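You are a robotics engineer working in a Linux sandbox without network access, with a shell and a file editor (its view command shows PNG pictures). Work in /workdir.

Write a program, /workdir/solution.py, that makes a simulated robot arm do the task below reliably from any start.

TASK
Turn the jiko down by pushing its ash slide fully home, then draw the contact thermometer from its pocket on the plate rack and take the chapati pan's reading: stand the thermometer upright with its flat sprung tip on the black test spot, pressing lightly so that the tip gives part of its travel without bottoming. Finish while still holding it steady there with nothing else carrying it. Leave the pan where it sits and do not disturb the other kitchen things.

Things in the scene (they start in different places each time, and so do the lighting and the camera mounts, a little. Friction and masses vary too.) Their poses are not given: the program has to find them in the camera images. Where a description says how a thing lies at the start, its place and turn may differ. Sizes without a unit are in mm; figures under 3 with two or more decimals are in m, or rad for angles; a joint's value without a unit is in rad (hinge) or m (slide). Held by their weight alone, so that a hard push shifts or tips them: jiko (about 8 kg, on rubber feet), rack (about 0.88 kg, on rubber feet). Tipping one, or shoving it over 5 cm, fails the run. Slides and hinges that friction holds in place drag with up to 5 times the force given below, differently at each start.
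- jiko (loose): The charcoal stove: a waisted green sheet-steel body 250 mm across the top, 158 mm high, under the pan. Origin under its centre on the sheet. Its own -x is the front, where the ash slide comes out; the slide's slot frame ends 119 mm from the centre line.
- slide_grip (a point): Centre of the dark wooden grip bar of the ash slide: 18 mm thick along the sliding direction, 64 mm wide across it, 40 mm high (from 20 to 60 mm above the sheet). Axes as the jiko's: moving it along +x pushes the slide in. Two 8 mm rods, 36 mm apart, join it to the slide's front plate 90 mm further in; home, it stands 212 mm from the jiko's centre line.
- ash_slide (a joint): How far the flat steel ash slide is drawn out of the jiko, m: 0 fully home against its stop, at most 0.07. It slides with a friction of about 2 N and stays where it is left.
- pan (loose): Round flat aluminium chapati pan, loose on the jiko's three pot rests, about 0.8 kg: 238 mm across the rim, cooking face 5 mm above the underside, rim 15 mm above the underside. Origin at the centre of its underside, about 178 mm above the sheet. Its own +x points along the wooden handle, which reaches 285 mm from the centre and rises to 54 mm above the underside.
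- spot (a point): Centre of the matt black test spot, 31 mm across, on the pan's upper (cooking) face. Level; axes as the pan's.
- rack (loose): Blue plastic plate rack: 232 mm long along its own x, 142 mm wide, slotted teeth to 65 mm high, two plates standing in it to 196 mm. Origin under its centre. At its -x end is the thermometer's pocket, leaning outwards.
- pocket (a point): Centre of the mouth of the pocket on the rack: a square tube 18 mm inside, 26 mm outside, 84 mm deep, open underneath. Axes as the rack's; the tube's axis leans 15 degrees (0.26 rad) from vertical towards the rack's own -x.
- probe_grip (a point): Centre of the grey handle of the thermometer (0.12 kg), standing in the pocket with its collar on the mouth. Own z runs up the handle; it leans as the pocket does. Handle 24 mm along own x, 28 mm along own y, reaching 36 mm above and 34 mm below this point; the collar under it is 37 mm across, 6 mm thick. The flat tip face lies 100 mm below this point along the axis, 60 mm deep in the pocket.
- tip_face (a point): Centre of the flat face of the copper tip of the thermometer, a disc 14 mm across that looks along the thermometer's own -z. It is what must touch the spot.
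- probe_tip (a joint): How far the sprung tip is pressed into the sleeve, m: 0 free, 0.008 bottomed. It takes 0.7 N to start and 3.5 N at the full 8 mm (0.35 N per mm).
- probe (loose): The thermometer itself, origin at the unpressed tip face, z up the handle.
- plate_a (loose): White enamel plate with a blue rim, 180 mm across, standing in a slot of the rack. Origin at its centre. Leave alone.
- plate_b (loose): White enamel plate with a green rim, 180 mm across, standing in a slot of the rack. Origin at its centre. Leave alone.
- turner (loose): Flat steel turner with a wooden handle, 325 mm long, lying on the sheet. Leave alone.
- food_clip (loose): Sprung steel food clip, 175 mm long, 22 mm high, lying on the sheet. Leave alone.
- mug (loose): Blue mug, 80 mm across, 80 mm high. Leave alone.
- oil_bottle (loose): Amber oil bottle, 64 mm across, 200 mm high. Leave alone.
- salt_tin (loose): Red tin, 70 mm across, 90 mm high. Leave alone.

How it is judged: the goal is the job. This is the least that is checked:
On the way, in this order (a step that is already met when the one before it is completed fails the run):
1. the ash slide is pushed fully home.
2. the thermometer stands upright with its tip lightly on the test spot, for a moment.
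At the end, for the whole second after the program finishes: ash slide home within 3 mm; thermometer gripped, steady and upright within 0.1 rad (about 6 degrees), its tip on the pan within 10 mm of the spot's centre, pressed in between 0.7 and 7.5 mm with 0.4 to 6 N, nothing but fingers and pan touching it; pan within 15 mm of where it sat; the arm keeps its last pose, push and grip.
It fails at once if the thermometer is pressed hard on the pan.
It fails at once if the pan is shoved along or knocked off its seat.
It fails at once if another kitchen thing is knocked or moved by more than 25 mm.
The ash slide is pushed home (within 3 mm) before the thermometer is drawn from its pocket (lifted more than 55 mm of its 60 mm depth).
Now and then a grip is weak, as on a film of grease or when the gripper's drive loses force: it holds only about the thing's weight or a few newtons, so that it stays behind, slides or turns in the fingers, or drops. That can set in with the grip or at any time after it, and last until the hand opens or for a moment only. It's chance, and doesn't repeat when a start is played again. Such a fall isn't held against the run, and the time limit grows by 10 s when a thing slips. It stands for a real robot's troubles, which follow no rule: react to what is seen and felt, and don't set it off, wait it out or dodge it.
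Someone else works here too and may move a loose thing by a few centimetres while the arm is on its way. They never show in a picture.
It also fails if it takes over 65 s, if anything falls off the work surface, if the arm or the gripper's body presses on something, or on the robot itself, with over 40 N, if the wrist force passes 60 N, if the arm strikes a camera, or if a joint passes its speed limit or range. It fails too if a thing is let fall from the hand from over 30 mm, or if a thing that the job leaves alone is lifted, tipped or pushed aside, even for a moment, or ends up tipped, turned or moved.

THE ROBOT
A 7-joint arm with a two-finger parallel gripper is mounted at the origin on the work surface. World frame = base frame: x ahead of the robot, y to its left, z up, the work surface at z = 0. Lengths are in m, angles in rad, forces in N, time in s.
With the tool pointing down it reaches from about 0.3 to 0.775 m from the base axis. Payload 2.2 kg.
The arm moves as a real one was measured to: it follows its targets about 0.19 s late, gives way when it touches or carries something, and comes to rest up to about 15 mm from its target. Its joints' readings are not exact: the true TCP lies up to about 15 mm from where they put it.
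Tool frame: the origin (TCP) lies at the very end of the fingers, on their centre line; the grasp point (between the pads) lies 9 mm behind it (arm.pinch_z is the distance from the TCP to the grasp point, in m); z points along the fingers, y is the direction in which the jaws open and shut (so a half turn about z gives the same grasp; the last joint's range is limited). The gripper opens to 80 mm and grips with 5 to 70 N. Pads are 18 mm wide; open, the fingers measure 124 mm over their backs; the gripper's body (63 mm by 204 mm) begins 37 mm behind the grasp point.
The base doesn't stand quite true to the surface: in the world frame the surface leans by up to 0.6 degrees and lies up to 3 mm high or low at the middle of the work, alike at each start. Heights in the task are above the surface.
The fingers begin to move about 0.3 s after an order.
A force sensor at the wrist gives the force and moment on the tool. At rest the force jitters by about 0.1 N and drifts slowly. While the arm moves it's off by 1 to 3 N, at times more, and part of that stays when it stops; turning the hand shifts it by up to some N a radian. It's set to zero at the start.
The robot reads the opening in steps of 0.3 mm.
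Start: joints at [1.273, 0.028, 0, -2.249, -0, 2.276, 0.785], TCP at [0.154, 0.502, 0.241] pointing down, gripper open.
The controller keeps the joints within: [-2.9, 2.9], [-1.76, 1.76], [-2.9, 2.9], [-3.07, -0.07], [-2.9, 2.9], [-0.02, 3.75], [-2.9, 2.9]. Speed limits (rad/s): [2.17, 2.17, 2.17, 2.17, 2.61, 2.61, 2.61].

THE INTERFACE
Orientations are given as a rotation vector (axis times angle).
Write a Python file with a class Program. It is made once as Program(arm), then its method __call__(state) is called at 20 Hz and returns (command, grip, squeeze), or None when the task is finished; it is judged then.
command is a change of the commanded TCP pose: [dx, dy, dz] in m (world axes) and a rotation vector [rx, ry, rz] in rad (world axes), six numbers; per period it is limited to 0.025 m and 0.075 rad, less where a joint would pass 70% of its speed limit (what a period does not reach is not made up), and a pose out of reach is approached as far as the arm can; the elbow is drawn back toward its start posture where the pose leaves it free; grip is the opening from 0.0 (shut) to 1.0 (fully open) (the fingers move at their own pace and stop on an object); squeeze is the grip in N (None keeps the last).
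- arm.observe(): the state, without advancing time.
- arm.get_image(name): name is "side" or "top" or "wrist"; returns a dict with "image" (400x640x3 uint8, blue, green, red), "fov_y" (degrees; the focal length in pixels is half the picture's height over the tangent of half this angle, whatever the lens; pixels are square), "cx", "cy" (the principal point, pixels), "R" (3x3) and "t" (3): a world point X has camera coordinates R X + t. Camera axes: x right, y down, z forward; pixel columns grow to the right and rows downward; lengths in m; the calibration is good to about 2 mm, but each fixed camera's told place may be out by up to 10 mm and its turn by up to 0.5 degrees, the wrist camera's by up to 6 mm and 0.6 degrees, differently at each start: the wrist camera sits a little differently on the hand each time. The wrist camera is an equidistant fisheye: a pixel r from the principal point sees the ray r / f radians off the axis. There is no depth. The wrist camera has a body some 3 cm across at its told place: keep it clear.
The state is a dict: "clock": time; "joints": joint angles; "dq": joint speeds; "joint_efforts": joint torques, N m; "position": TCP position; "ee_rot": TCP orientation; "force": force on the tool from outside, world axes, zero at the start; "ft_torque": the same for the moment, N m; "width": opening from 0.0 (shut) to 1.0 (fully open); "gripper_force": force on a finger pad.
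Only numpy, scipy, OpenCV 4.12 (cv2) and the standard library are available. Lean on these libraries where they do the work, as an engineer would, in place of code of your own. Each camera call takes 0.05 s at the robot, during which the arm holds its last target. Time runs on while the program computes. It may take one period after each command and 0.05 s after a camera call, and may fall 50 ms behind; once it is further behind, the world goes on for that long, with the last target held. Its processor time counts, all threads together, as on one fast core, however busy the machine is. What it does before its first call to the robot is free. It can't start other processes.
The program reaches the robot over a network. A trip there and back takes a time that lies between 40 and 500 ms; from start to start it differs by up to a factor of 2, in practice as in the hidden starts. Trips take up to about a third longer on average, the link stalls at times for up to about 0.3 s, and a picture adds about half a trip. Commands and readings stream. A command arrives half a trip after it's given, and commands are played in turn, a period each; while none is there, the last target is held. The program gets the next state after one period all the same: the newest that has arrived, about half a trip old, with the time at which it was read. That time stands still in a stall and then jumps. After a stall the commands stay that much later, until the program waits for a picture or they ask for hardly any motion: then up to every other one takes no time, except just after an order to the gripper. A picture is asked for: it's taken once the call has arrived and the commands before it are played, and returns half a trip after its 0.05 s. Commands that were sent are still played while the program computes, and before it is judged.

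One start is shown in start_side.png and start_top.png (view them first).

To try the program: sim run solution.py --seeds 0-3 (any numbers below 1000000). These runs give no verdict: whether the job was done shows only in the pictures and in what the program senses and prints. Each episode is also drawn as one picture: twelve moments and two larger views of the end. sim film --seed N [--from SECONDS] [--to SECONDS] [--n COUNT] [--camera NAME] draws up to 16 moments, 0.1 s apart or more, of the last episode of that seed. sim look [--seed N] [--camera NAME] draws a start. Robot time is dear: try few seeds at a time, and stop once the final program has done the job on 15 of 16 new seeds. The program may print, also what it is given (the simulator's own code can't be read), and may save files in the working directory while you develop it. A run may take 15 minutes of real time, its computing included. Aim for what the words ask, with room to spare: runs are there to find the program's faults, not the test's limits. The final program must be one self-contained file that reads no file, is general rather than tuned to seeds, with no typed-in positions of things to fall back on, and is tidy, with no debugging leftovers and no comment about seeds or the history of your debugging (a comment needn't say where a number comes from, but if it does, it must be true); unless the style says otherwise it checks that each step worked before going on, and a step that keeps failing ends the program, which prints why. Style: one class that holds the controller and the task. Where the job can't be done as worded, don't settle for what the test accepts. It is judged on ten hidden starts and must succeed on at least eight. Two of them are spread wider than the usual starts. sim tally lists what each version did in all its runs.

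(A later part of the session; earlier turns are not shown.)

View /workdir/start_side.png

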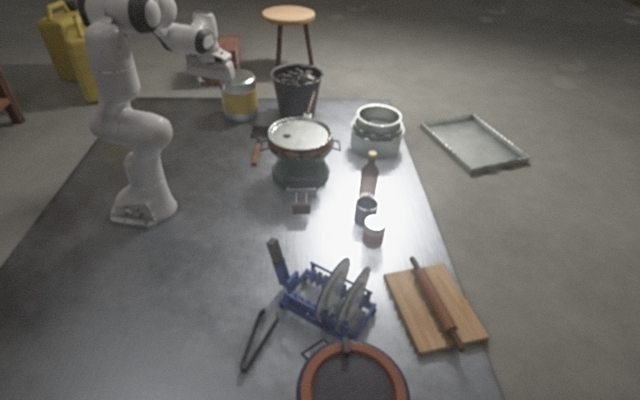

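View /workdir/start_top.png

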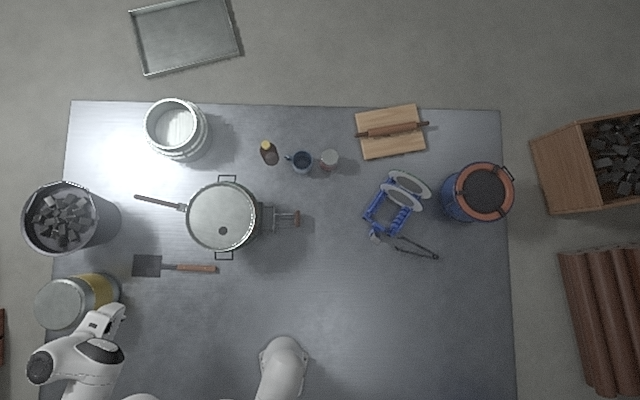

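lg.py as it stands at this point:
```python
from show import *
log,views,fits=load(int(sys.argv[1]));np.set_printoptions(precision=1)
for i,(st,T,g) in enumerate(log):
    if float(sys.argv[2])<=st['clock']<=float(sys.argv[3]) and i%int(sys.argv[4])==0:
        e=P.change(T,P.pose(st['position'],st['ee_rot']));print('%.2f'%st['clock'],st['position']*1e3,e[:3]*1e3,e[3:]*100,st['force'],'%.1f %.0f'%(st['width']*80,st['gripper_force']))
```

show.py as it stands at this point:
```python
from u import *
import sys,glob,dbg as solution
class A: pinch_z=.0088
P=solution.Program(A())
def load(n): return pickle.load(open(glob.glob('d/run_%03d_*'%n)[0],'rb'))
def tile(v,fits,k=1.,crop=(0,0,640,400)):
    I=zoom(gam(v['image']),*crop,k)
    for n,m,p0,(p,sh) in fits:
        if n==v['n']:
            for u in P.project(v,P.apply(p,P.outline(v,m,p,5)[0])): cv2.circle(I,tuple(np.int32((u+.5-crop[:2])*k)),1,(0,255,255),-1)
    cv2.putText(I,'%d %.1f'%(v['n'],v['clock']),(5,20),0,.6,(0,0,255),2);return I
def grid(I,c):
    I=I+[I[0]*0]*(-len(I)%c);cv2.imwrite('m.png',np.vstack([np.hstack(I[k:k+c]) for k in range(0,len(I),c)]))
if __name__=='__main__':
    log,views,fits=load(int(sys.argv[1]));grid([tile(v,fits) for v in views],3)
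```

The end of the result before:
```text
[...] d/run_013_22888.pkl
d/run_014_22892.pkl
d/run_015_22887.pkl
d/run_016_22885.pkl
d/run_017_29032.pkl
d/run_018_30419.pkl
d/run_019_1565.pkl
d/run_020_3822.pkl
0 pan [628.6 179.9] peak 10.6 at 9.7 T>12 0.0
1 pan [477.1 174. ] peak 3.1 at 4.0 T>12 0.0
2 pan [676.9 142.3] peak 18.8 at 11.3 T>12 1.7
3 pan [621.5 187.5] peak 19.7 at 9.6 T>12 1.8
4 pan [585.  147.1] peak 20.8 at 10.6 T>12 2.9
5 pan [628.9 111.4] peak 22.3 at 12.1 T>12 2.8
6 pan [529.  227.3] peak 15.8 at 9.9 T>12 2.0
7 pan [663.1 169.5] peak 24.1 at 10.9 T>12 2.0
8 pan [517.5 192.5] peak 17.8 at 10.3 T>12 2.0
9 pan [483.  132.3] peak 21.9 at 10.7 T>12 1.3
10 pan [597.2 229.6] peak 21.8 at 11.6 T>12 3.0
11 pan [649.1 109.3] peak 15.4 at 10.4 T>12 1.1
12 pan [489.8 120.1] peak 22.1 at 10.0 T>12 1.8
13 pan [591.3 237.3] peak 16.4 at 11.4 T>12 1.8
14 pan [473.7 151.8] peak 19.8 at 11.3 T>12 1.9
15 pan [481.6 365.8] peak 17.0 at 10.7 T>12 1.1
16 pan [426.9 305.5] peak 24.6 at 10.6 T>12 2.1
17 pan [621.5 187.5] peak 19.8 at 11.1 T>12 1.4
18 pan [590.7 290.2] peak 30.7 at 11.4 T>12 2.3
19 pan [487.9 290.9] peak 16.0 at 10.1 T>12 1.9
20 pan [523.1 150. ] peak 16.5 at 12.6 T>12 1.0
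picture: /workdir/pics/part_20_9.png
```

```bash
cd /workdir && echo seed9; python3 lg.py 9 7 14 2; echo seed46; python3 lg.py 11 7 14.5 2
```

```bash
cd /workdir && sim film --seed 9 --camera side --n 12 --from 8 --to 13.5
```

```text
seed9
7.01 [ 558.1 -168.9   60. ] [-5.1  0.9 15.4] [-0.8  1.6 -0.3] [-0.8  0.  -0.6] 0.5 0
7.11 [ 556.8 -168.1   49.6] [-6.4  1.7  4.9] [-0.7  1.8 -0.3] [ 0.  -0.5 -1.5] 0.5 0
7.21 [ 556.9 -168.    44.9] [-6.4  1.8  0.3] [-0.6  1.8 -0.3] [-0.1 -0.5 -0.7] 0.5 0
7.31 [ 558.  -168.2   44.6] [-5.3  1.6 -0. ] [-0.4  1.6 -0.4] [-0.6 -0.5 -0.2] 0.5 0
7.41 [ 559.3 -168.6   45.5] [-3.9  1.2  0.8] [-0.2  1.3 -0.5] [-0.2 -0.3  0. ] 0.5 0
7.51 [ 560.  -168.7   45.9] [-3.2  1.1  1.2] [-0.1  1.2 -0.6] [-0.3 -0.4 -0.2] 0.5 0
7.61 [ 560.2 -168.6   45.9] [-3.   1.2  1.2] [ 0.1  1.1 -0.7] [-0.2 -0.3  0. ] 0.5 0
7.70 [ 560.2 -168.4   45.8] [-3.   1.4  1.2] [ 0.2  1.1 -0.7] [-0.2 -0.4 -0.2] 0.5 0
7.81 [ 560.2 -168.4   45.7] [-3.1  1.4  1. ] [ 0.3  1.1 -0.5] [-0.4 -0.5 -0.2] 0.5 0
7.91 [ 560.1 -168.5   45.6] [-3.1  1.3  1. ] [ 0.3  1.1 -0.3] [-0.3 -0.3 -0.4] 0.5 0
8.01 [ 560.1 -168.6   45.5] [-3.2  1.2  0.9] [ 0.3  1.1 -0. ] [-0.3 -0.3 -0.1] 0.5 0
8.11 [ 560.  -168.8   45.5] [-3.2  0.7  0.8] [0.3 1.2 0.3] [-0.4 -0.4 -0.2] 0.5 0
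8.20 [ 560.  -169.    45.4] [-2.7 -1.1  0.8] [0.2 1.2 0.5] [-0.4 -0.4 -0.4] 0.5 0
8.31 [ 560.  -169.1   45.4] [-1.8 -4.5  0.7] [0.2 1.2 0.8] [-0.5 -0.3  0.1] 0.5 0
8.41 [ 560.1 -169.1   45.4] [-0.4 -9.   0.7] [0.2 1.2 0.9] [-0.6 -0.5 -0.4] 0.5 0
8.50 [ 560.3 -168.4   45.4] [  1.5 -14.    0.7] [0.2 1.2 0.9] [-0.6 -0.4 -0.1] 0.5 0
8.60 [ 561.  -166.4   45.4] [  4.1 -18.7   0.7] [0.2 1.1 0.9] [-0.5 -0.2 -0. ] 0.5 0
8.71 [ 562.  -163.1   45.2] [  7.2 -22.7   0.6] [0.4 1.  0.9] [-0.3 -0.1  0.1] 0.5 0
8.81 [ 562.  -159.2   44.4] [  9.5 -26.8  -0.3] [0.5 0.9 0.9] [ 0.  -2.9  0.7] 0.5 2
8.91 [ 561.5 -157.    43.9] [ 11.5 -33.   -0.8] [0.2 0.5 0.7] [-0.3 -3.6  3.2] 0.5 2
9.01 [ 560.6 -153.4   44. ] [ 13.  -37.9  -0.7] [0.  0.3 0.5] [-0.7 -4.   1.9] 0.5 2
9.11 [ 559.  -147.    43.9] [ 13.9 -40.   -0.7] [-0.   0.2  0.5] [-1.5 -4.7  2.6] 0.5 2
9.21 [ 556.9 -138.6   43.8] [ 14.2 -40.   -0.8] [0.  0.2 0.5] [-1.2 -4.3  3.3] 0.5 2
9.30 [ 554.8 -130.1   43.8] [ 14.3 -39.5  -0.9] [0.1 0.2 0.5] [-1.4 -4.2  2.5] 0.5 2
9.41 [ 552.1 -119.8   43.7] [ 13.8 -36.6  -0.9] [0.3 0.3 0.6] [-1.3 -2.6  0.7] 0.5 2
9.50 [ 550.  -112.3   44. ] [ 13.6 -35.7  -0.6] [0.4 0.4 0.5] [-0.5 -4.  -0.3] 0.5 1
9.60 [ 549.1 -109.2   44.4] [ 14.4 -38.3  -0.2] [-0.1 -0.1  0.1] [ 3.  -9.1 -2.1] 0.5 4
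9.70 [ 549.1 -109.1   44.6] [ 15.6 -42.7   0. ] [-0.6 -0.4 -0.4] [  4.2 -11.8  -3.3] 0.5 5
9.80 [ 549.  -108.9   44.8] [ 16.5 -45.8   0.1] [-1.1 -0.8 -0.8] [  5.1 -14.7  -3.8] 0.5 6
9.91 [ 549.  -108.8   44.9] [ 16.9 -47.4   0.3] [-1.6 -1.1 -1.2] [  6.  -17.1  -4.3] 0.5 7
10.01 [ 549.  -108.7   45. ] [ 17.  -47.5   0.4] [-2.  -1.4 -1.5] [  6.3 -18.3  -4.9] 0.5 8
10.11 [ 548.9 -108.7   45.1] [ 16.9 -47.5   0.5] [-2.3 -1.6 -1.8] [  6.9 -19.5  -5.1] 0.5 8
10.21 [ 548.9 -108.7   45.2] [ 16.9 -47.5   0.5] [-2.5 -1.7 -2. ] [  7.  -19.8  -5. ] 0.5 8
10.31 [ 548.9 -108.7   45.2] [ 16.9 -47.5   0.5] [-2.5 -1.7 -2. ] [  7.  -19.8  -5.1] 0.5 8
10.41 [ 548.9 -108.7   45.2] [ 16.9 -47.5   0.5] [-2.6 -1.7 -2.1] [  6.9 -19.9  -4.8] 0.5 8
10.51 [ 548.9 -108.7   45.2] [ 16.9 -47.5   0.5] [-2.7 -1.7 -2.1] [  6.7 -19.9  -4.7] 0.5 8
10.60 [ 548.9 -108.7   45.2] [ 15.1 -41.3   0.5] [-2.7 -1.7 -2.1] [  6.7 -20.1  -4.5] 0.5 8
10.71 [ 548.9 -108.7   45.2] [ 10.8 -26.5   0.5] [-2.8 -1.7 -2.1] [  6.6 -20.3  -4.5] 0.5 8
10.81 [ 548.9 -108.8   45.2] [ 5.7 -8.9  0.5] [-2.8 -1.7 -2.1] [  6.7 -19.1  -4.4] 0.5 8
10.91 [ 548.8 -109.3   45.2] [1.4 5.5 0.5] [-2.9 -1.7 -2. ] [  7.4 -14.   -3.3] 0.5 6
11.01 [ 548.9 -109.8   45.1] [-0.3 11.1  0.5] [-2.5 -1.8 -2.2] [ 4.  -7.4 -1.5] 0.5 3
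11.11 [ 549.1 -110.7   45. ] [-0.1 10.3  0.4] [-1.8 -1.9 -2.1] [ 0.9 -0.5  0.5] 0.5 0
11.21 [ 548.7 -113.3   44.8] [-0.5  7.7 -1.6] [-1.1 -1.9 -1.7] [-0.3  0.1 -0.5] 0.5 0
11.31 [ 548.2 -118.4   45.1] [ -1.    2.6 -13.6] [-0.9 -1.8 -1.6] [-0.5 -0.8 -0. ] 0.5 0
11.41 [ 548.2 -122.1   45.5] [ -1.   -1.1 -33. ] [-0.8 -1.8 -1.7] [-0.2 -0.8 -0.1] 0.5 0
11.51 [ 548.7 -123.    46. ] [ -0.5  -2.  -54.8] [-0.8 -1.7 -1.6] [-0.3 -0.7 -0.3] 0.5 0
11.61 [ 550.3 -122.4   49.6] [  1.1  -1.5 -71. ] [-0.7 -1.5 -1.3] [-0.9 -0.8 -1.2] 0.5 0
11.71 [ 552.7 -122.1   60.9] [  3.5  -1.1 -72. ] [-0.5 -1.3 -0.9] [-0.8 -0.4 -2.1] 0.5 0
11.81 [ 555.8 -121.5   80.1] [  6.6  -0.6 -54.6] [-0.2 -1.2 -0.5] [-0.2  0.1 -0.8] 0.5 0
11.91 [ 558.6 -120.9  103. ] [  9.4   0.  -31.7] [ 0.  -1.4 -0.1] [-0.3 -0.5  0.8] 0.5 0
12.01 [ 560.4 -120.5  123.1] [ 11.2   0.4 -11.6] [ 0.1 -1.8  0.2] [ 0.3 -0.9  1.9] 0.5 0
12.11 [ 560.6 -120.4  134.5] [11.4  0.5 -0.2] [ 0.2 -2.3  0.4] [-0.3  0.2  0.9] 0.5 0
12.12 [ 560.6 -120.4  135. ] [11.4  0.5  0.3] [ 0.1 -2.3  0.4] [-0.2  0.4  0.7] 0.5 0
12.57 [ 555.1 -120.4  133.6] [ 5.9  0.6 -7.3] [ 0.1 -1.5  0.5] [-0.1 -0.3  0.2] 0.5 0
12.68 [ 555.1 -120.5  133.6] [  5.9   0.5 -23.7] [ 0.1 -1.5  0.5] [-0.4 -0.6  0.2] 0.5 0
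12.78 [ 555.1 -120.5  133.6] [  5.9   0.5 -47. ] [ 0.1 -1.5  0.5] [-0.3 -0.7  0.1] 0.5 0
12.88 [ 555.2 -120.5  135.3] [  6.    0.5 -72. ] [ 0.  -1.5  0.7] [ 0.  -0.6 -0.9] 0.5 0
12.98 [ 555.  -120.3  142.9] [  5.8   0.7 -91.1] [ 0.1 -1.2  0.9] [-0.7 -0.3 -1.3] 0.5 0
13.08 [ 555.9 -120.2  160.2] [  6.8   0.8 -97.1] [ 0.3 -0.9  1.1] [-0.7  0.3 -1.4] 0.5 0
13.18 [ 557.5 -120.2  183.5] [  8.3   0.8 -90.2] [ 0.5 -0.8  1.2] [-1.1 -1.4 -0.7] 0.5 0
13.28 [ 558.5 -120.2  215.7] [  9.3   0.8 -64.3] [ 0.6 -1.   1.3] [ 0.4 -0.5  1. ] 0.5 0
13.38 [ 558.1 -120.   244.2] [  9.4   1.3 -35.8] [ 0.5 -1.3  2.6] [-0.2 -0.4  0.5] 0.5 0
13.48 [ 556.6 -119.8  266.5] [  9.3   2.3 -13.5] [ 0.1 -1.8  6. ] [-0.5  0.5  0.9] 0.5 0
13.58 [ 554.9 -119.7  279. ] [ 9.9  3.8 -1. ] [-0.7 -2.3 11.3] [-0.8  0.2  0.8] 0.5 0
13.68 [ 554.  -120.   282.4] [11.9  5.3  2.4] [-1.5 -2.3 17.4] [-0.2 -0.2  0.5] 0.5 0
13.78 [ 553.2 -120.8  281.8] [14.7  6.5  1.8] [-2.3 -2.  23.4] [-0.1 -0.2 -0.1] 2.5 0
13.88 [ 552.1 -122.3  280.8] [17.7  7.6  0.8] [-3.  -1.5 28.9] [-0.1 -0.1  0.2] 11.3 0
13.98 [ 550.7 -124.2  279.6] [20.8  8.4 -0.4] [-3.5 -0.9 33.6] [ 0.2 -0.5  0.2] 21.1 0
seed46
7.17 [ 645.3 -186.6  115.3] [-2.1  0.7  2.3] [0.6 1.5 0.6] [-0.1  0.3 -0.1] 0.5 0
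7.28 [ 645.3 -186.6  115.2] [-2.4  0.3  8.4] [0.6 1.6 0.6] [-0.1  0.4  0.1] 0.5 0
7.38 [ 645.3 -186.6  115.1] [-2.8 -0.3 17.4] [0.7 1.8 0.6] [-0.2  0.1  0. ] 0.5 0
7.47 [ 645.5 -186.4  114.8] [-3.1 -0.8 27.9] [0.8 1.9 0.5] [-0.2  0.4  0.5] 0.5 0
7.58 [ 646.1 -186.   112.3] [-3.  -1.2 37.1] [0.9 1.8 0.5] [ 0.2 -0.1  0.2] 0.5 0
7.67 [ 646.7 -185.5  106.7] [-2.9 -1.5 42.8] [0.9 1.8 0.5] [ 0.1 -0.3  0.5] 0.5 0
7.77 [ 647.  -184.8   96.8] [-3.1 -1.5 43.1] [0.9 1.7 0.5] [-0.1 -0.4  0.8] 0.5 0
7.87 [ 646.9 -183.9   84.5] [-3.5 -1.1 38.5] [0.9 1.7 0.5] [ 0.4 -0.   1.2] 0.5 0
7.97 [ 646.4 -182.8   70.6] [-4.3 -0.3 28.9] [0.8 1.7 0.6] [-0.1 -0.5  0.5] 0.5 0
8.07 [ 645.7 -182.    59.9] [-5.1  0.5 18.8] [0.7 1.7 0.6] [-0.1  0.2 -0.4] 0.5 0
8.16 [ 644.9 -181.2   51.2] [-5.8  1.2 10.2] [0.7 1.7 0.6] [-0.1 -0.2 -0.4] 0.5 0
8.28 [ 644.1 -180.7   44.3] [-6.6  1.8  3.3] [0.6 1.7 0.6] [-0.8  0.2 -0. ] 0.5 0
8.37 [ 644.2 -180.6   42.6] [-6.5  1.8  1.5] [0.5 1.7 0.6] [-0.  -0.1 -0.2] 0.5 0
8.47 [ 645.  -180.8   43. ] [-5.7  1.4  2. ] [0.5 1.6 0.6] [ 0.1 -0.   0.2] 0.5 0
8.57 [ 645.7 -181.1   43.6] [-5.1 -0.7  2.6] [0.5 1.4 0.6] [-0.1  0.1  0.1] 0.5 0
8.67 [ 646.1 -181.3   43.9] [-4.9 -4.2  2.8] [0.4 1.3 0.6] [0.  0.  0.2] 0.5 0
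8.77 [ 646.2 -181.1   43.8] [-5.1 -8.7  2.8] [0.4 1.3 0.6] [-0.3 -0.2  0.2] 0.5 0
8.87 [ 646.5 -180.    43.6] [ -5.3 -13.4   2.6] [0.5 1.3 0.6] [-0.3 -0.3  0.2] 0.5 0
8.96 [ 646.9 -177.7   43.2] [ -5.2 -17.9   2.2] [0.6 1.2 0.5] [0.  0.1 0.2] 0.5 0
9.07 [ 647.8 -173.7   42.6] [ -4.9 -21.3   1.6] [0.8 1.1 0.5] [-0.1 -1.7  0. ] 0.5 1
9.17 [ 648.3 -171.6   42.4] [ -4.9 -27.    1.4] [0.7 1.  0.6] [-1.9 -2.3  0.6] 0.5 1
9.27 [ 649.  -168.8   42.3] [ -4.7 -32.3   1.3] [0.6 0.9 0.6] [-3.5 -3.1  1.4] 0.5 2
9.38 [ 650.3 -163.3   42.2] [ -3.8 -34.9   1.1] [0.5 0.7 0.7] [-4.  -3.2  1.8] 0.5 2
9.47 [ 651.9 -156.3   42. ] [ -2.7 -35.6   0.9] [0.4 0.5 0.8] [-4.4 -2.9  3.2] 0.5 2
9.57 [ 653.6 -148.3   41.9] [ -1.5 -35.    0.8] [0.3 0.2 0.9] [-3.1 -2.3  0.3] 0.5 1
9.67 [ 655.3 -141.6   42.3] [ -0.3 -35.1   1.3] [ 0.3 -0.1  0.9] [-2.8 -3.   0.9] 0.5 2
9.77 [ 656.6 -134.4   42.2] [  0.6 -33.7   1.1] [ 0.4 -0.4  0.9] [-4.1 -3.1  2.2] 0.5 2
9.87 [ 656.7 -130.6   42.3] [  0.5 -34.6   1.3] [-0.2 -0.2  1. ] [-3.9 -9.8  0.9] 0.5 4
9.97 [ 656.6 -130.7   42.4] [  0.2 -38.    1.4] [-0.4 -0.2  0.8] [ -3.5 -10.    1.1] 0.5 5
10.07 [ 656.6 -130.5   42.6] [ -0.  -39.6   1.5] [-0.6 -0.2  0.6] [ -3.4 -12.8   0. ] 0.5 5
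10.17 [ 656.5 -130.3   42.7] [ -0.1 -39.7   1.6] [-0.8 -0.2  0.5] [ -3.1 -13.9  -0.7] 0.5 6
10.28 [ 656.5 -130.3   42.7] [ -0.1 -39.6   1.7] [-0.9 -0.2  0.4] [ -2.7 -14.8  -0.9] 0.5 6
10.37 [ 656.4 -130.3   42.8] [ -0.2 -39.7   1.7] [-1.  -0.2  0.3] [ -2.7 -15.1  -1.1] 0.5 6
10.47 [ 656.4 -130.3   42.8] [ -0.2 -39.7   1.8] [-1.1 -0.2  0.3] [ -2.7 -14.9  -1.3] 0.5 6
10.57 [ 656.4 -130.3   42.8] [ -0.2 -39.7   1.8] [-1.1 -0.2  0.3] [ -2.8 -14.8  -1.4] 0.5 6
10.68 [ 656.4 -130.3   42.8] [ -0.2 -39.7   1.8] [-1.1 -0.2  0.2] [ -2.7 -14.8  -1.5] 0.5 6
10.77 [ 656.4 -130.3   42.8] [  0.2 -34.4   1.8] [-1.1 -0.2  0.2] [ -2.8 -14.9  -1.3] 0.5 6
10.86 [ 656.4 -130.3   42.8] [  1.  -21.7   1.8] [-1.1 -0.2  0.2] [ -2.8 -14.5  -1.4] 0.5 6
10.97 [ 656.4 -130.4   42.8] [ 1.9 -6.6  1.8] [-1.1 -0.2  0.2] [ -2.7 -14.2  -1.7] 0.5 5
11.07 [ 656.4 -130.8   42.9] [2.7 5.7 1.9] [-1.2 -0.2  0.2] [ -2.2 -10.9  -1.5] 0.5 4
11.17 [ 656.2 -131.6   42.9] [ 2.9 10.2  1.9] [-1.2 -0.2  0.1] [-0.8 -4.5 -0.1] 0.5 2
11.27 [ 655.9 -132.9   42.9] [2.6 9.  1.9] [-1.2 -0.2 -0.1] [-0.1  0.3  0.3] 0.5 0
11.38 [ 655.3 -136.    42.9] [2.  5.8 1. ] [-1.2 -0.2 -0.6] [ 0.1  0.2 -0.3] 0.5 0
11.47 [ 654.4 -140.    42.9] [ 1.1  1.8 -5.6] [-1.2 -0.1 -1. ] [-0.3 -0.2  0.4] 0.5 0
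11.57 [ 653.7 -143.1   42.8] [  0.4  -1.3 -17. ] [-1.1 -0.  -1.2] [-0.1 -0.2  0.2] 0.5 0
11.67 [ 653.6 -143.9   42.8] [  0.2  -2.  -31.4] [-1.1 -0.  -1.3] [ 0.2 -0.1 -0.1] 0.5 0
11.77 [ 654.3 -143.6   44.3] [  1.   -1.7 -45.7] [-1.  -0.2 -1.2] [ 0.2 -0.2 -0.6] 0.5 0
11.88 [ 657.2 -143.4   51.2] [  3.9  -1.5 -54.1] [-1.  -1.2 -0.9] [ 0.5  0.  -0.8] 0.5 0
11.97 [ 659.4 -143.7   62. ] [  6.1  -1.8 -56.4] [-1.  -1.6 -0.8] [ 0.4 -0.6 -0.5] 0.5 0
12.07 [ 661.1 -144.2   77.7] [  7.8  -2.3 -49.9] [-1.  -1.8 -0.9] [-0.4  0.2 -0.1] 0.5 0
12.18 [ 662.5 -144.5   96.6] [  9.1  -2.6 -34.4] [-1.  -2.  -0.9] [ 0.3 -0.2  0. ] 0.5 0
12.28 [ 663.2 -144.4  112.5] [  9.9  -2.6 -18.5] [-0.9 -2.1 -1. ] [-0.   0.2  0.3] 0.5 0
12.37 [ 663.5 -144.2  123.6] [10.2 -2.4 -7.4] [-0.8 -2.3 -1. ] [ 0.2 -0.2  1.3] 0.5 0
12.47 [ 663.1 -143.8  130.4] [ 9.8 -1.9 -0.7] [-0.7 -2.4 -1. ] [0.3 0.1 0.8] 0.5 0
12.56 [ 662.5 -143.4  131.2] [ 9.1 -1.6  0.2] [-0.6 -2.4 -0.9] [ 0.1 -0.1  0.8] 0.5 0
12.67 [ 661.2 -143.   129.8] [ 7.9 -1.2 -2.4] [-0.6 -2.1 -0.9] [ 0.4 -0.2  0.1] 0.5 0
12.94 [ 660.  -142.4  128.5] [  6.7  -0.6 -12.5] [-0.5 -1.8 -0.9] [ 0.  -0.2 -0. ] 0.5 0
13.06 [ 660.  -142.4  128.5] [  6.7  -0.6 -28. ] [-0.5 -1.8 -0.9] [ 0.  -0.2 -0.2] 0.5 0
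13.15 [ 660.1 -142.4  129. ] [  6.8  -0.5 -47.8] [-0.5 -1.8 -0.9] [-0.1 -0.1 -0.5] 0.5 0
13.25 [ 659.9 -142.4  132.8] [  6.6  -0.6 -66.9] [-0.4 -1.8 -0.9] [ 0.1  0.1 -1.2] 0.5 0
13.35 [ 659.3 -142.5  143.3] [  6.   -0.7 -79.7] [-0.4 -1.6 -1. ] [ 0.4 -0.4 -0.9] 0.5 0
13.46 [ 659.1 -142.6  163.2] [  5.8  -0.8 -81.6] [-0.3 -1.4 -1. ] [-0.8  0.6 -1.6] 0.5 0
13.55 [ 659.2 -142.7  185.2] [  5.9  -0.8 -77.7] [-0.3 -1.4 -1.1] [-0.6  0.6  0.3] 0.5 0
13.66 [ 659.  -142.5  213.4] [  5.7  -0.7 -62. ] [-0.3 -1.6 -1.1] [-0.5 -0.6 -0.4] 0.5 0
13.75 [ 658.5 -142.3  236.1] [  5.1  -0.4 -43.9] [-0.2 -1.7 -1.1] [-0.2 -0.   0.7] 0.5 0
13.84 [ 657.7 -142.   255.4] [  6.3  -0.  -24.6] [-0.6 -1.7  0.3] [ 0.3 -0.4  0.7] 0.5 0
13.94 [ 657.  -141.6  270.9] [11.2  0.7 -9.1] [-1.7 -1.5  4. ] [0.5 0.2 1.7] 0.5 0
14.05 [ 656.5 -141.2  279.1] [19.6  1.6 -0.9] [-3.5 -0.8  9.7] [ 0.4 -0.   1.4] 0.5 0
14.15 [ 655.6 -141.7  280.1] [30.2  1.7  0.1] [-5.7  0.6 17.1] [ 0.1 -0.1  0.4] 0.5 0
14.25 [ 653.8 -144.   279.2] [42.2  0.3 -0.8] [-8.3  2.6 24.4] [ 0.5 -0.   0.1] 2.5 0
14.36 [ 649.  -146.3  277. ] [53.3 -1.1 -3. ] [-10.1   4.6  29.8] [ 1.1 -0.5 -0.2] 12.1 0
14.45 [ 641.5 -147.8  275.3] [63.  -1.6 -4.7] [-11.    6.9  34.9] [ 1.1 -0.2 -0.7] 21.1 0
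```

```text
picture: /workdir/pics/part_21_9.png
```

```bash
cd /workdir && cat > t8.py <<'E'
import cv2,sys,numpy as np
I=cv2.imread(sys.argv[1]);print(I.shape)
E
python3 t8.py pics/part_20_9.png
```

View /workdir/pics/part_20_9.png

```text
(900, 1200, 3)
```

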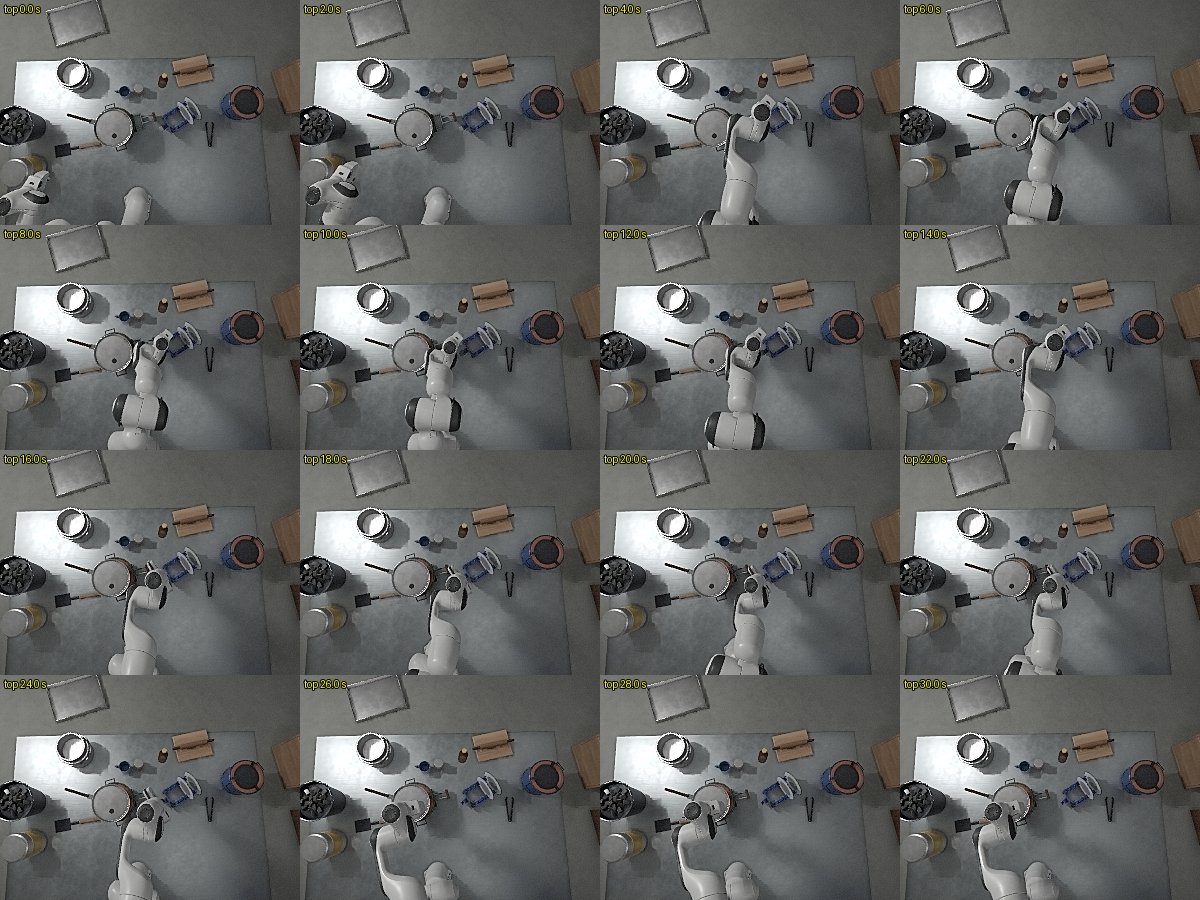

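View /workdir/pics/part_21_9.png

```bash
cd /workdir && sim film --seed 9 --camera top --n 2 --from 8.2 --to 10.4; sim film --seed 9 --camera side --n 2 --from 8.2 --to 10.4; sim film --seed 46 --camera top --n 2 --from 8.5 --to 10.6; sim film --seed 46 --camera side --n 2 --from 8.5 --to 10.6; python3 -c "
import cv2,numpy as np
cv2.imwrite('m.png',cv2.resize(np.vstack([np.uint8(255*(cv2.imread('pics/part_%s.png'%n)/255.)**.75) for n in ('22_9','23_9','24_46','25_46')]),None,fx=1.2,fy=1.2))"
```

View /workdir/m.png

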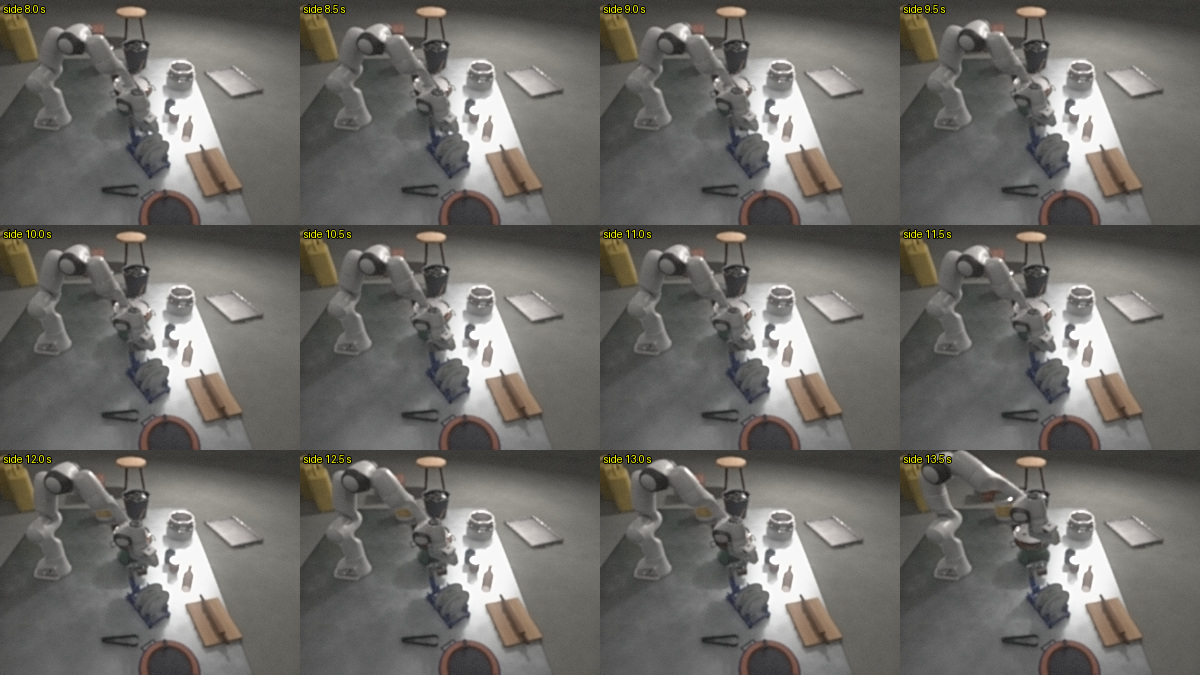

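```text
picture: /workdir/pics/part_22_9.png
picture: /workdir/pics/part_23_9.png
picture: /workdir/pics/part_24_46.png
picture: /workdir/pics/part_25_46.png
```

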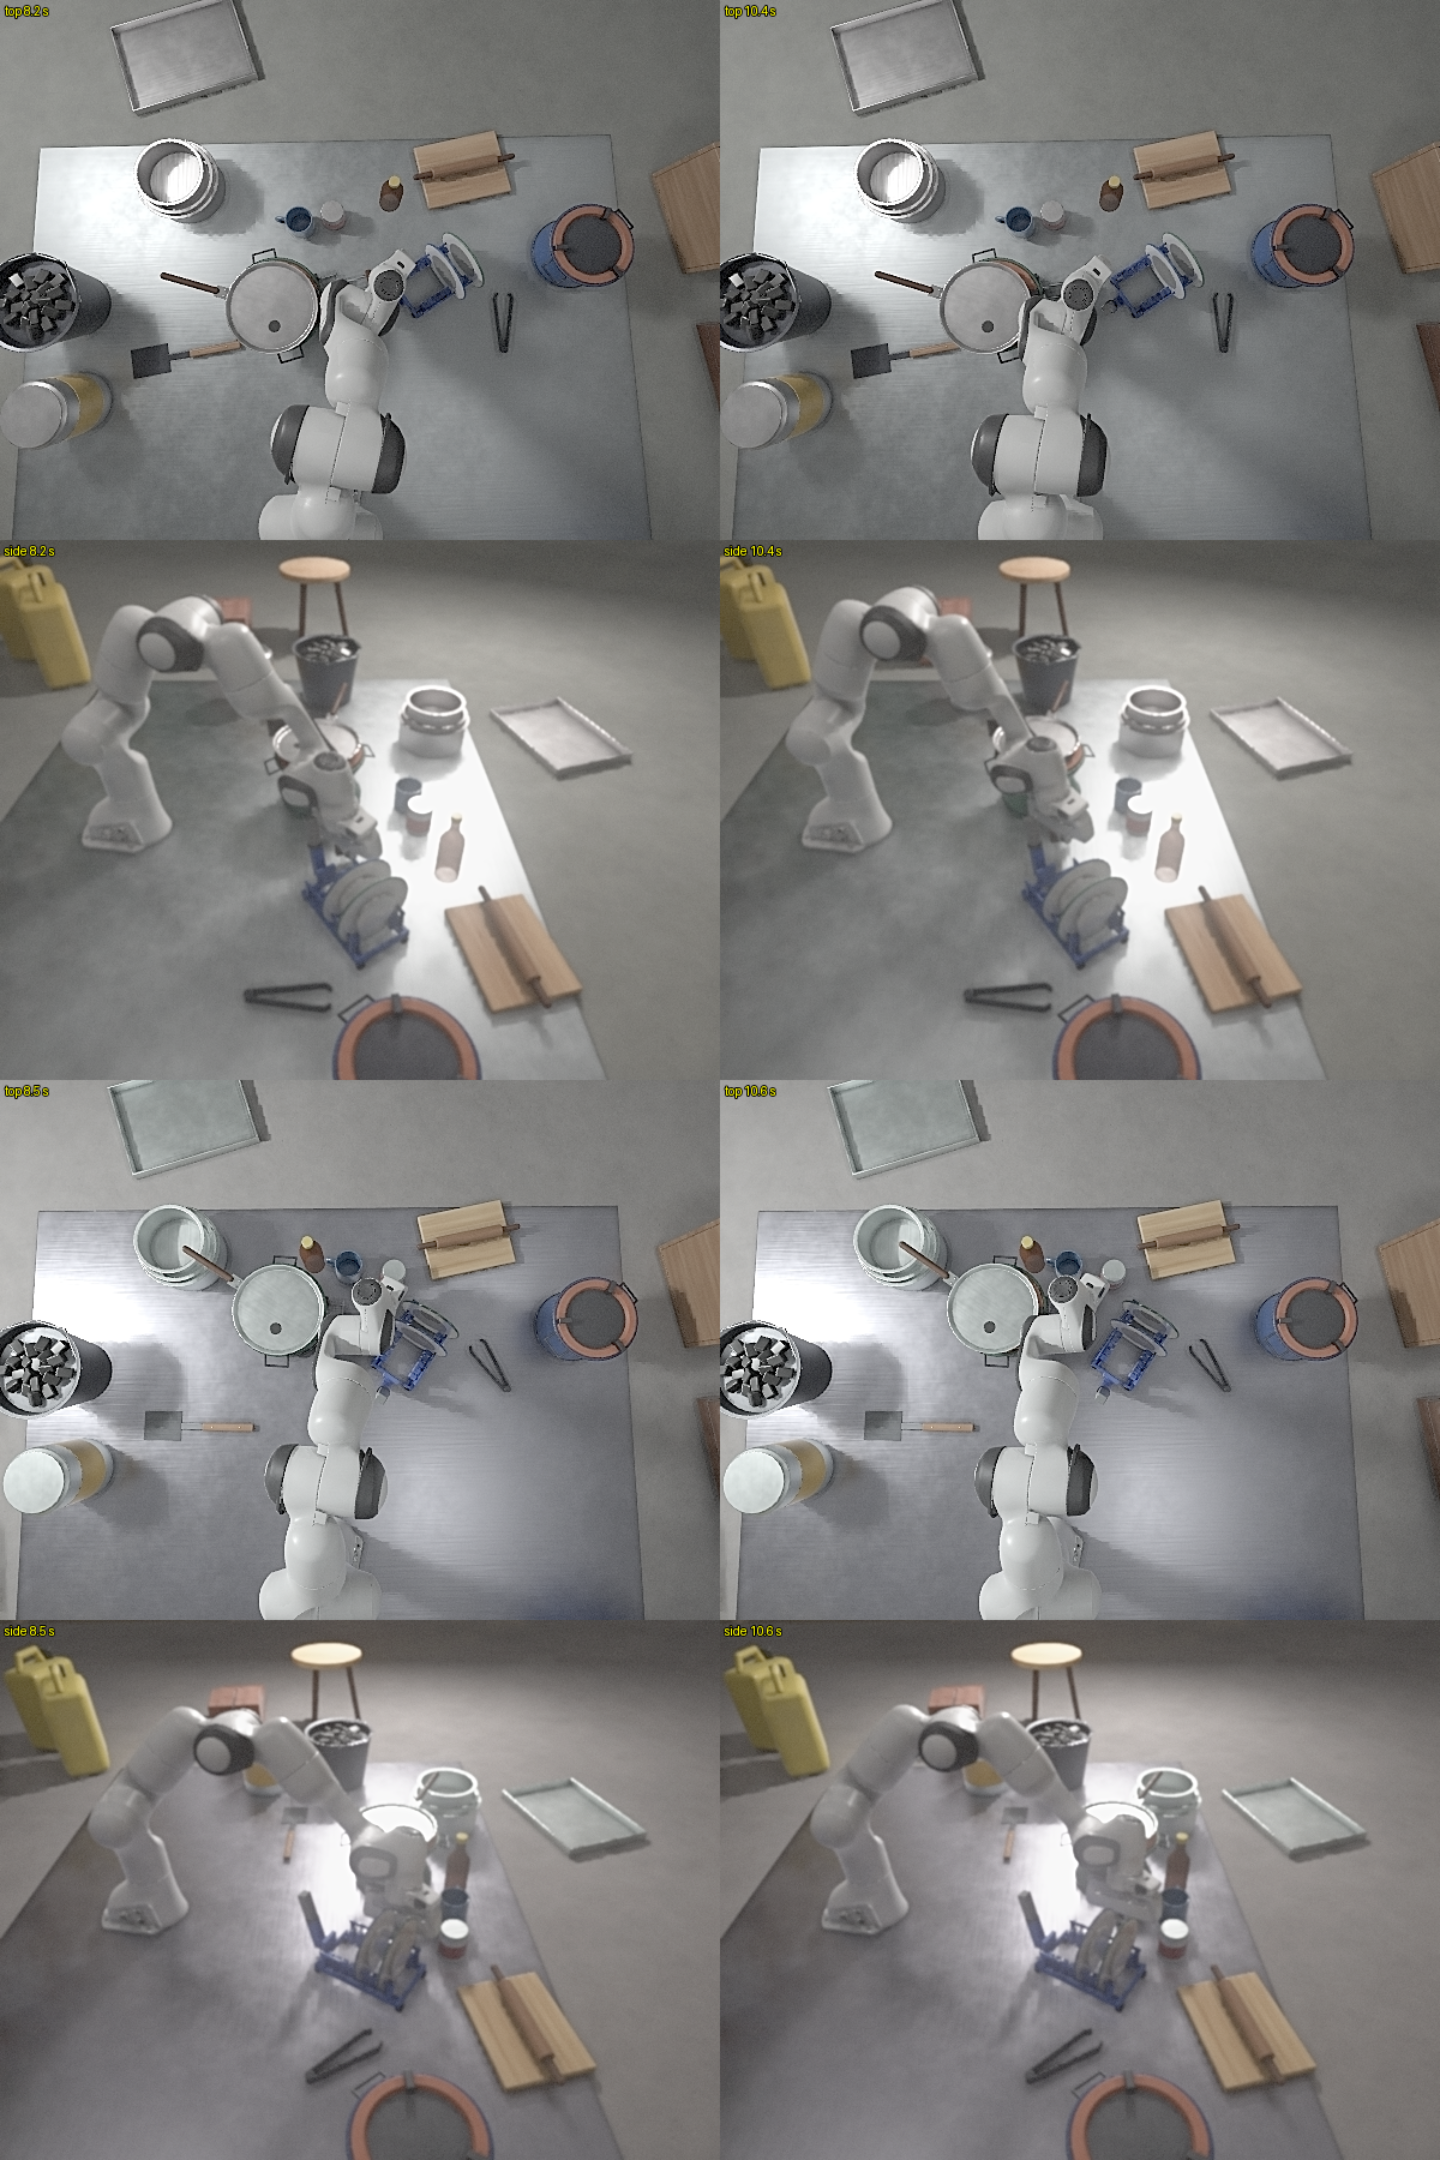

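```bash
cd /workdir && cat > t9.py <<'E'
from show import *
np.set_printoptions(precision=2,suppress=True,linewidth=200)
DH=[(0,.333,0),(0,0,-1),(0,.316,1),(.0825,0,1),(-.0825,.384,-1),(0,0,1),(.088,0,1)]
L=[P.pose(turn=(al*np.pi/2,0,0))@P.pose((a,0,d)) for a,d,al in DH]
def fk(q):
    T=np.eye(4);F=[]
    for l,x in zip(L,q): T=T@l@P.pose(turn=(0,0,x));F.append(T)
    return F
q0=np.array([1.273,0.028,0,-2.249,0,2.276,.785])
def ik(goal,tool):
    q=q0.copy();q[0]=np.arctan2(goal[1,3],goal[0,3])
    for i in range(60):
        F=fk(q);T=F[-1]@tool
        J=np.array([np.r_[np.cross(f[:3,2],T[:3,3]-f[:3,3]),f[:3,2]] for f in F]).T
        Ji=np.linalg.pinv(J);e=P.change(T,goal);dq=Ji@e+.3*(np.eye(7)-Ji@J)@((q0-q)*W)
        q+=dq*min(1,.3/abs(dq).max())
    return q
if __name__=='__main__':
  for n in range(21):
    log,views,fits=load(n)
    if n==1: continue
    F=np.array([np.linalg.norm(s['force']) for s,_,_ in log]);t=np.array([s['clock'] for s,_,_ in log])
    s0=log[0][0];tool=np.linalg.inv(fk(s0['joints'])[-1])@P.pose(s0['position'],s0['ee_rot'])
    if n==0:print(tool.round(4))
    v=[v for v in views if not v['fisheye']][0];v['cues']={}
    c=P.find_pan(v)[0]
    s=log[F[t<19].argmax()][0];fr=fk(s['joints']);T=P.pose(s['position'],s['ee_rot'])
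    a=np.radians(np.arange(0,360,3));rim=np.c_[c[0]+.119*np.cos(a),c[1]+.119*np.sin(a),0*a+.19]
    loc=P.apply(np.linalg.inv(fr[4]),rim);k=np.linalg.norm(loc-(0,.07,0),axis=1).argmin()
    print(n,s['joints'],'W',fr[4][:3,3],'rim in link5',(loc[k]*1e3).round())
    for W in (np.ones(7),np.array([0,0,1,0,0,0,0])): print('   ',ik(T,tool))
E
python3 t9.py
```

```text
[[ 0.71  0.71 -0.   -0.  ]
 [-0.71  0.71 -0.   -0.  ]
 [-0.    0.    1.    0.22]
 [ 0.    0.    0.    1.  ]]
0 [-0.39  0.7   0.21 -1.88  0.54  2.66 -0.14] W [ 0.53 -0.11  0.25] rim in link5 [106. 146.  85.]
    [-0.12  0.7  -0.08 -1.85  0.83  2.56 -0.31]
    [-0.2   0.69  0.   -1.86  0.75  2.59 -0.27]
2 [-0.07  0.64 -0.06 -2.    0.05  2.82 -0.55] W [ 0.51 -0.06  0.24] rim in link5 [-30. 138.  70.]
    [-0.11  0.64 -0.02 -2.   -0.02  2.82 -0.51]
    [-0.14  0.64  0.01 -2.   -0.07  2.82 -0.47]
3 [-0.31  0.59  0.22 -2.1   0.67  2.79  0.07] W [ 0.48 -0.05  0.25] rim in link5 [ 64. 122.  96.]
    [ 0.07  0.59 -0.17 -2.06  1.01  2.65 -0.14]
    [-0.09  0.58  0.   -2.08  0.88  2.71 -0.06]
4 [-0.41  0.56  0.25 -2.15  0.69  2.84 -0.2 ] W [ 0.47 -0.08  0.25] rim in link5 [ 68. 102.  91.]
    [ 0.02  0.56 -0.18 -2.1   1.06  2.68 -0.42]
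    [-0.16  0.55  0.   -2.12  0.93  2.75 -0.35]
5 [ 0.06  0.49 -0.16 -2.44  0.2   3.28 -1.06] W [ 0.38 -0.04  0.22] rim in link5 [-92. 141.  48.]
    [ 0.01  0.49 -0.28 -2.38 -0.75  3.26 -0.23]
    [-0.28  0.49 -0.04 -2.28 -1.31  3.14  0.22]
6 [-0.26  0.5   0.27 -2.26  0.85  2.89 -0.29] W [ 0.44 -0.    0.25] rim in link5 [59. 90. 93.]
    [ 0.2   0.5  -0.19 -2.22  1.18  2.72 -0.49]
    [ 0.01  0.49  0.   -2.23  1.07  2.8  -0.43]
7 [ 0.06  0.55 -0.1  -2.29  0.16  3.19 -1.12] W [ 0.43 -0.02  0.22] rim in link5 [-90. 152.  59.]
    [-0.12  0.55 -0.04 -2.25 -0.63  3.16 -0.46]
    [-0.15  0.55 -0.02 -2.24 -0.72  3.15 -0.39]
8 [ 0.1   0.45 -0.04 -2.58  0.47  3.4  -1.26] W [0.34 0.02 0.21] rim in link5 [-36. 125.  30.]
    [ 0.41  0.5  -0.58 -2.54 -0.77  3.41 -0.13]
    [ 0.18  0.44 -0.17 -2.6   0.19  3.39 -1.  ]
9 [-0.08  0.49 -0.1  -2.31  0.09  3.01 -0.26] W [ 0.42 -0.07  0.24] rim in link5 [15. 97. 47.]
    [-0.13  0.48 -0.06 -2.31 -0.02  3.01 -0.18]
    [-0.22  0.48  0.01 -2.31 -0.18  3.   -0.06]
10 [-0.28  0.61  0.26 -2.07  0.56  2.81  0.16] W [ 0.49 -0.02  0.25] rim in link5 [ 53. 117.  94.]
    [ 0.1   0.6  -0.11 -2.03  0.94  2.68 -0.07]
    [-0.01  0.6   0.   -2.04  0.84  2.72 -0.02]
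11 [ 0.03  0.77 -0.2  -1.7  -0.21  2.44 -0.16] W [ 0.58 -0.08  0.26] rim in link5 [ 17. 100.  42.]
    [ 0.12  0.79 -0.3  -1.71 -0.1   2.45 -0.23]
    [-0.15  0.76  0.   -1.69 -0.42  2.41 -0.04]
12 [ 0.09  0.38 -0.31 -2.51 -0.56  2.84  0.32] W [ 0.36 -0.08  0.25] rim in link5 [-73. 113.  47.]
    [ 0.36  0.42 -0.53 -2.53 -0.25  2.89  0.1 ]
    [-0.26  0.37 -0.   -2.48 -0.81  2.77  0.5 ]
13 [-0.1   0.62  0.11 -2.07  0.24  2.97  1.24] W [0.49 0.01 0.23] rim in link5 [ 11. 124.  65.]
    [ 0.25  0.64 -0.19 -2.02  0.79  2.88  0.85]
    [ 0.03  0.62  0.01 -2.06  0.48  2.95  1.07]
14 [-0.33  0.32  0.19 -2.62  0.58  3.1  -0.39] W [ 0.33 -0.04  0.25] rim in link5 [ 16. 110.  77.]
    [-0.54  0.33  0.31 -2.65  0.1   3.13 -0.02]
    [-0.12  0.32  0.03 -2.59  0.84  3.05 -0.59]
15 [ 0.03  0.59  0.2  -2.11  0.42  2.82 -0.35] W [0.47 0.1  0.24] rim in link5 [ 51. 121.  78.]
    [ 0.03  0.59  0.2  -2.11  0.42  2.82 -0.34]
    [ 0.24  0.58  0.   -2.09  0.67  2.77 -0.51]
16 [ 0.01  0.36  0.18 -2.57  0.51  3.07 -0.23] W [0.34 0.07 0.24] rim in link5 [ 13. 123.  72.]
    [-0.18  0.37  0.29 -2.59  0.12  3.1   0.07]
    [ 0.21  0.36  0.03 -2.54  0.78  3.03 -0.44]
17 [-0.26  0.58  0.17 -2.1   0.43  2.77 -0.2 ] W [ 0.49 -0.05  0.25] rim in link5 [ 41. 133.  93.]
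    [-0.04  0.57 -0.05 -2.07  0.67  2.71 -0.36]
    [-0.09  0.57  0.   -2.08  0.62  2.73 -0.33]
18 [-0.12  0.48  0.19 -2.28  0.52  2.85  0.09] W [0.44 0.03 0.25] rim in link5 [ 24. 159. 108.]
    [ 0.2   0.48 -0.11 -2.25  0.81  2.76 -0.11]
    [ 0.09  0.47  0.   -2.26  0.72  2.79 -0.04]
19 [-0.11  0.53  0.2  -2.19  0.51  2.82 -0.46] W [0.46 0.04 0.25] rim in link5 [ 61. 111.  81.]
    [-0.02  0.53  0.12 -2.18  0.61  2.8  -0.53]
    [ 0.1   0.53  0.   -2.17  0.73  2.76 -0.61]
20 [-0.23  0.47  0.11 -2.31  0.26  2.94 -0.28] W [ 0.43 -0.05  0.25] rim in link5 [21. 97. 69.]
    [-0.17  0.47  0.06 -2.3   0.34  2.93 -0.34]
    [-0.11  0.47  0.01 -2.3   0.42  2.92 -0.39]
```

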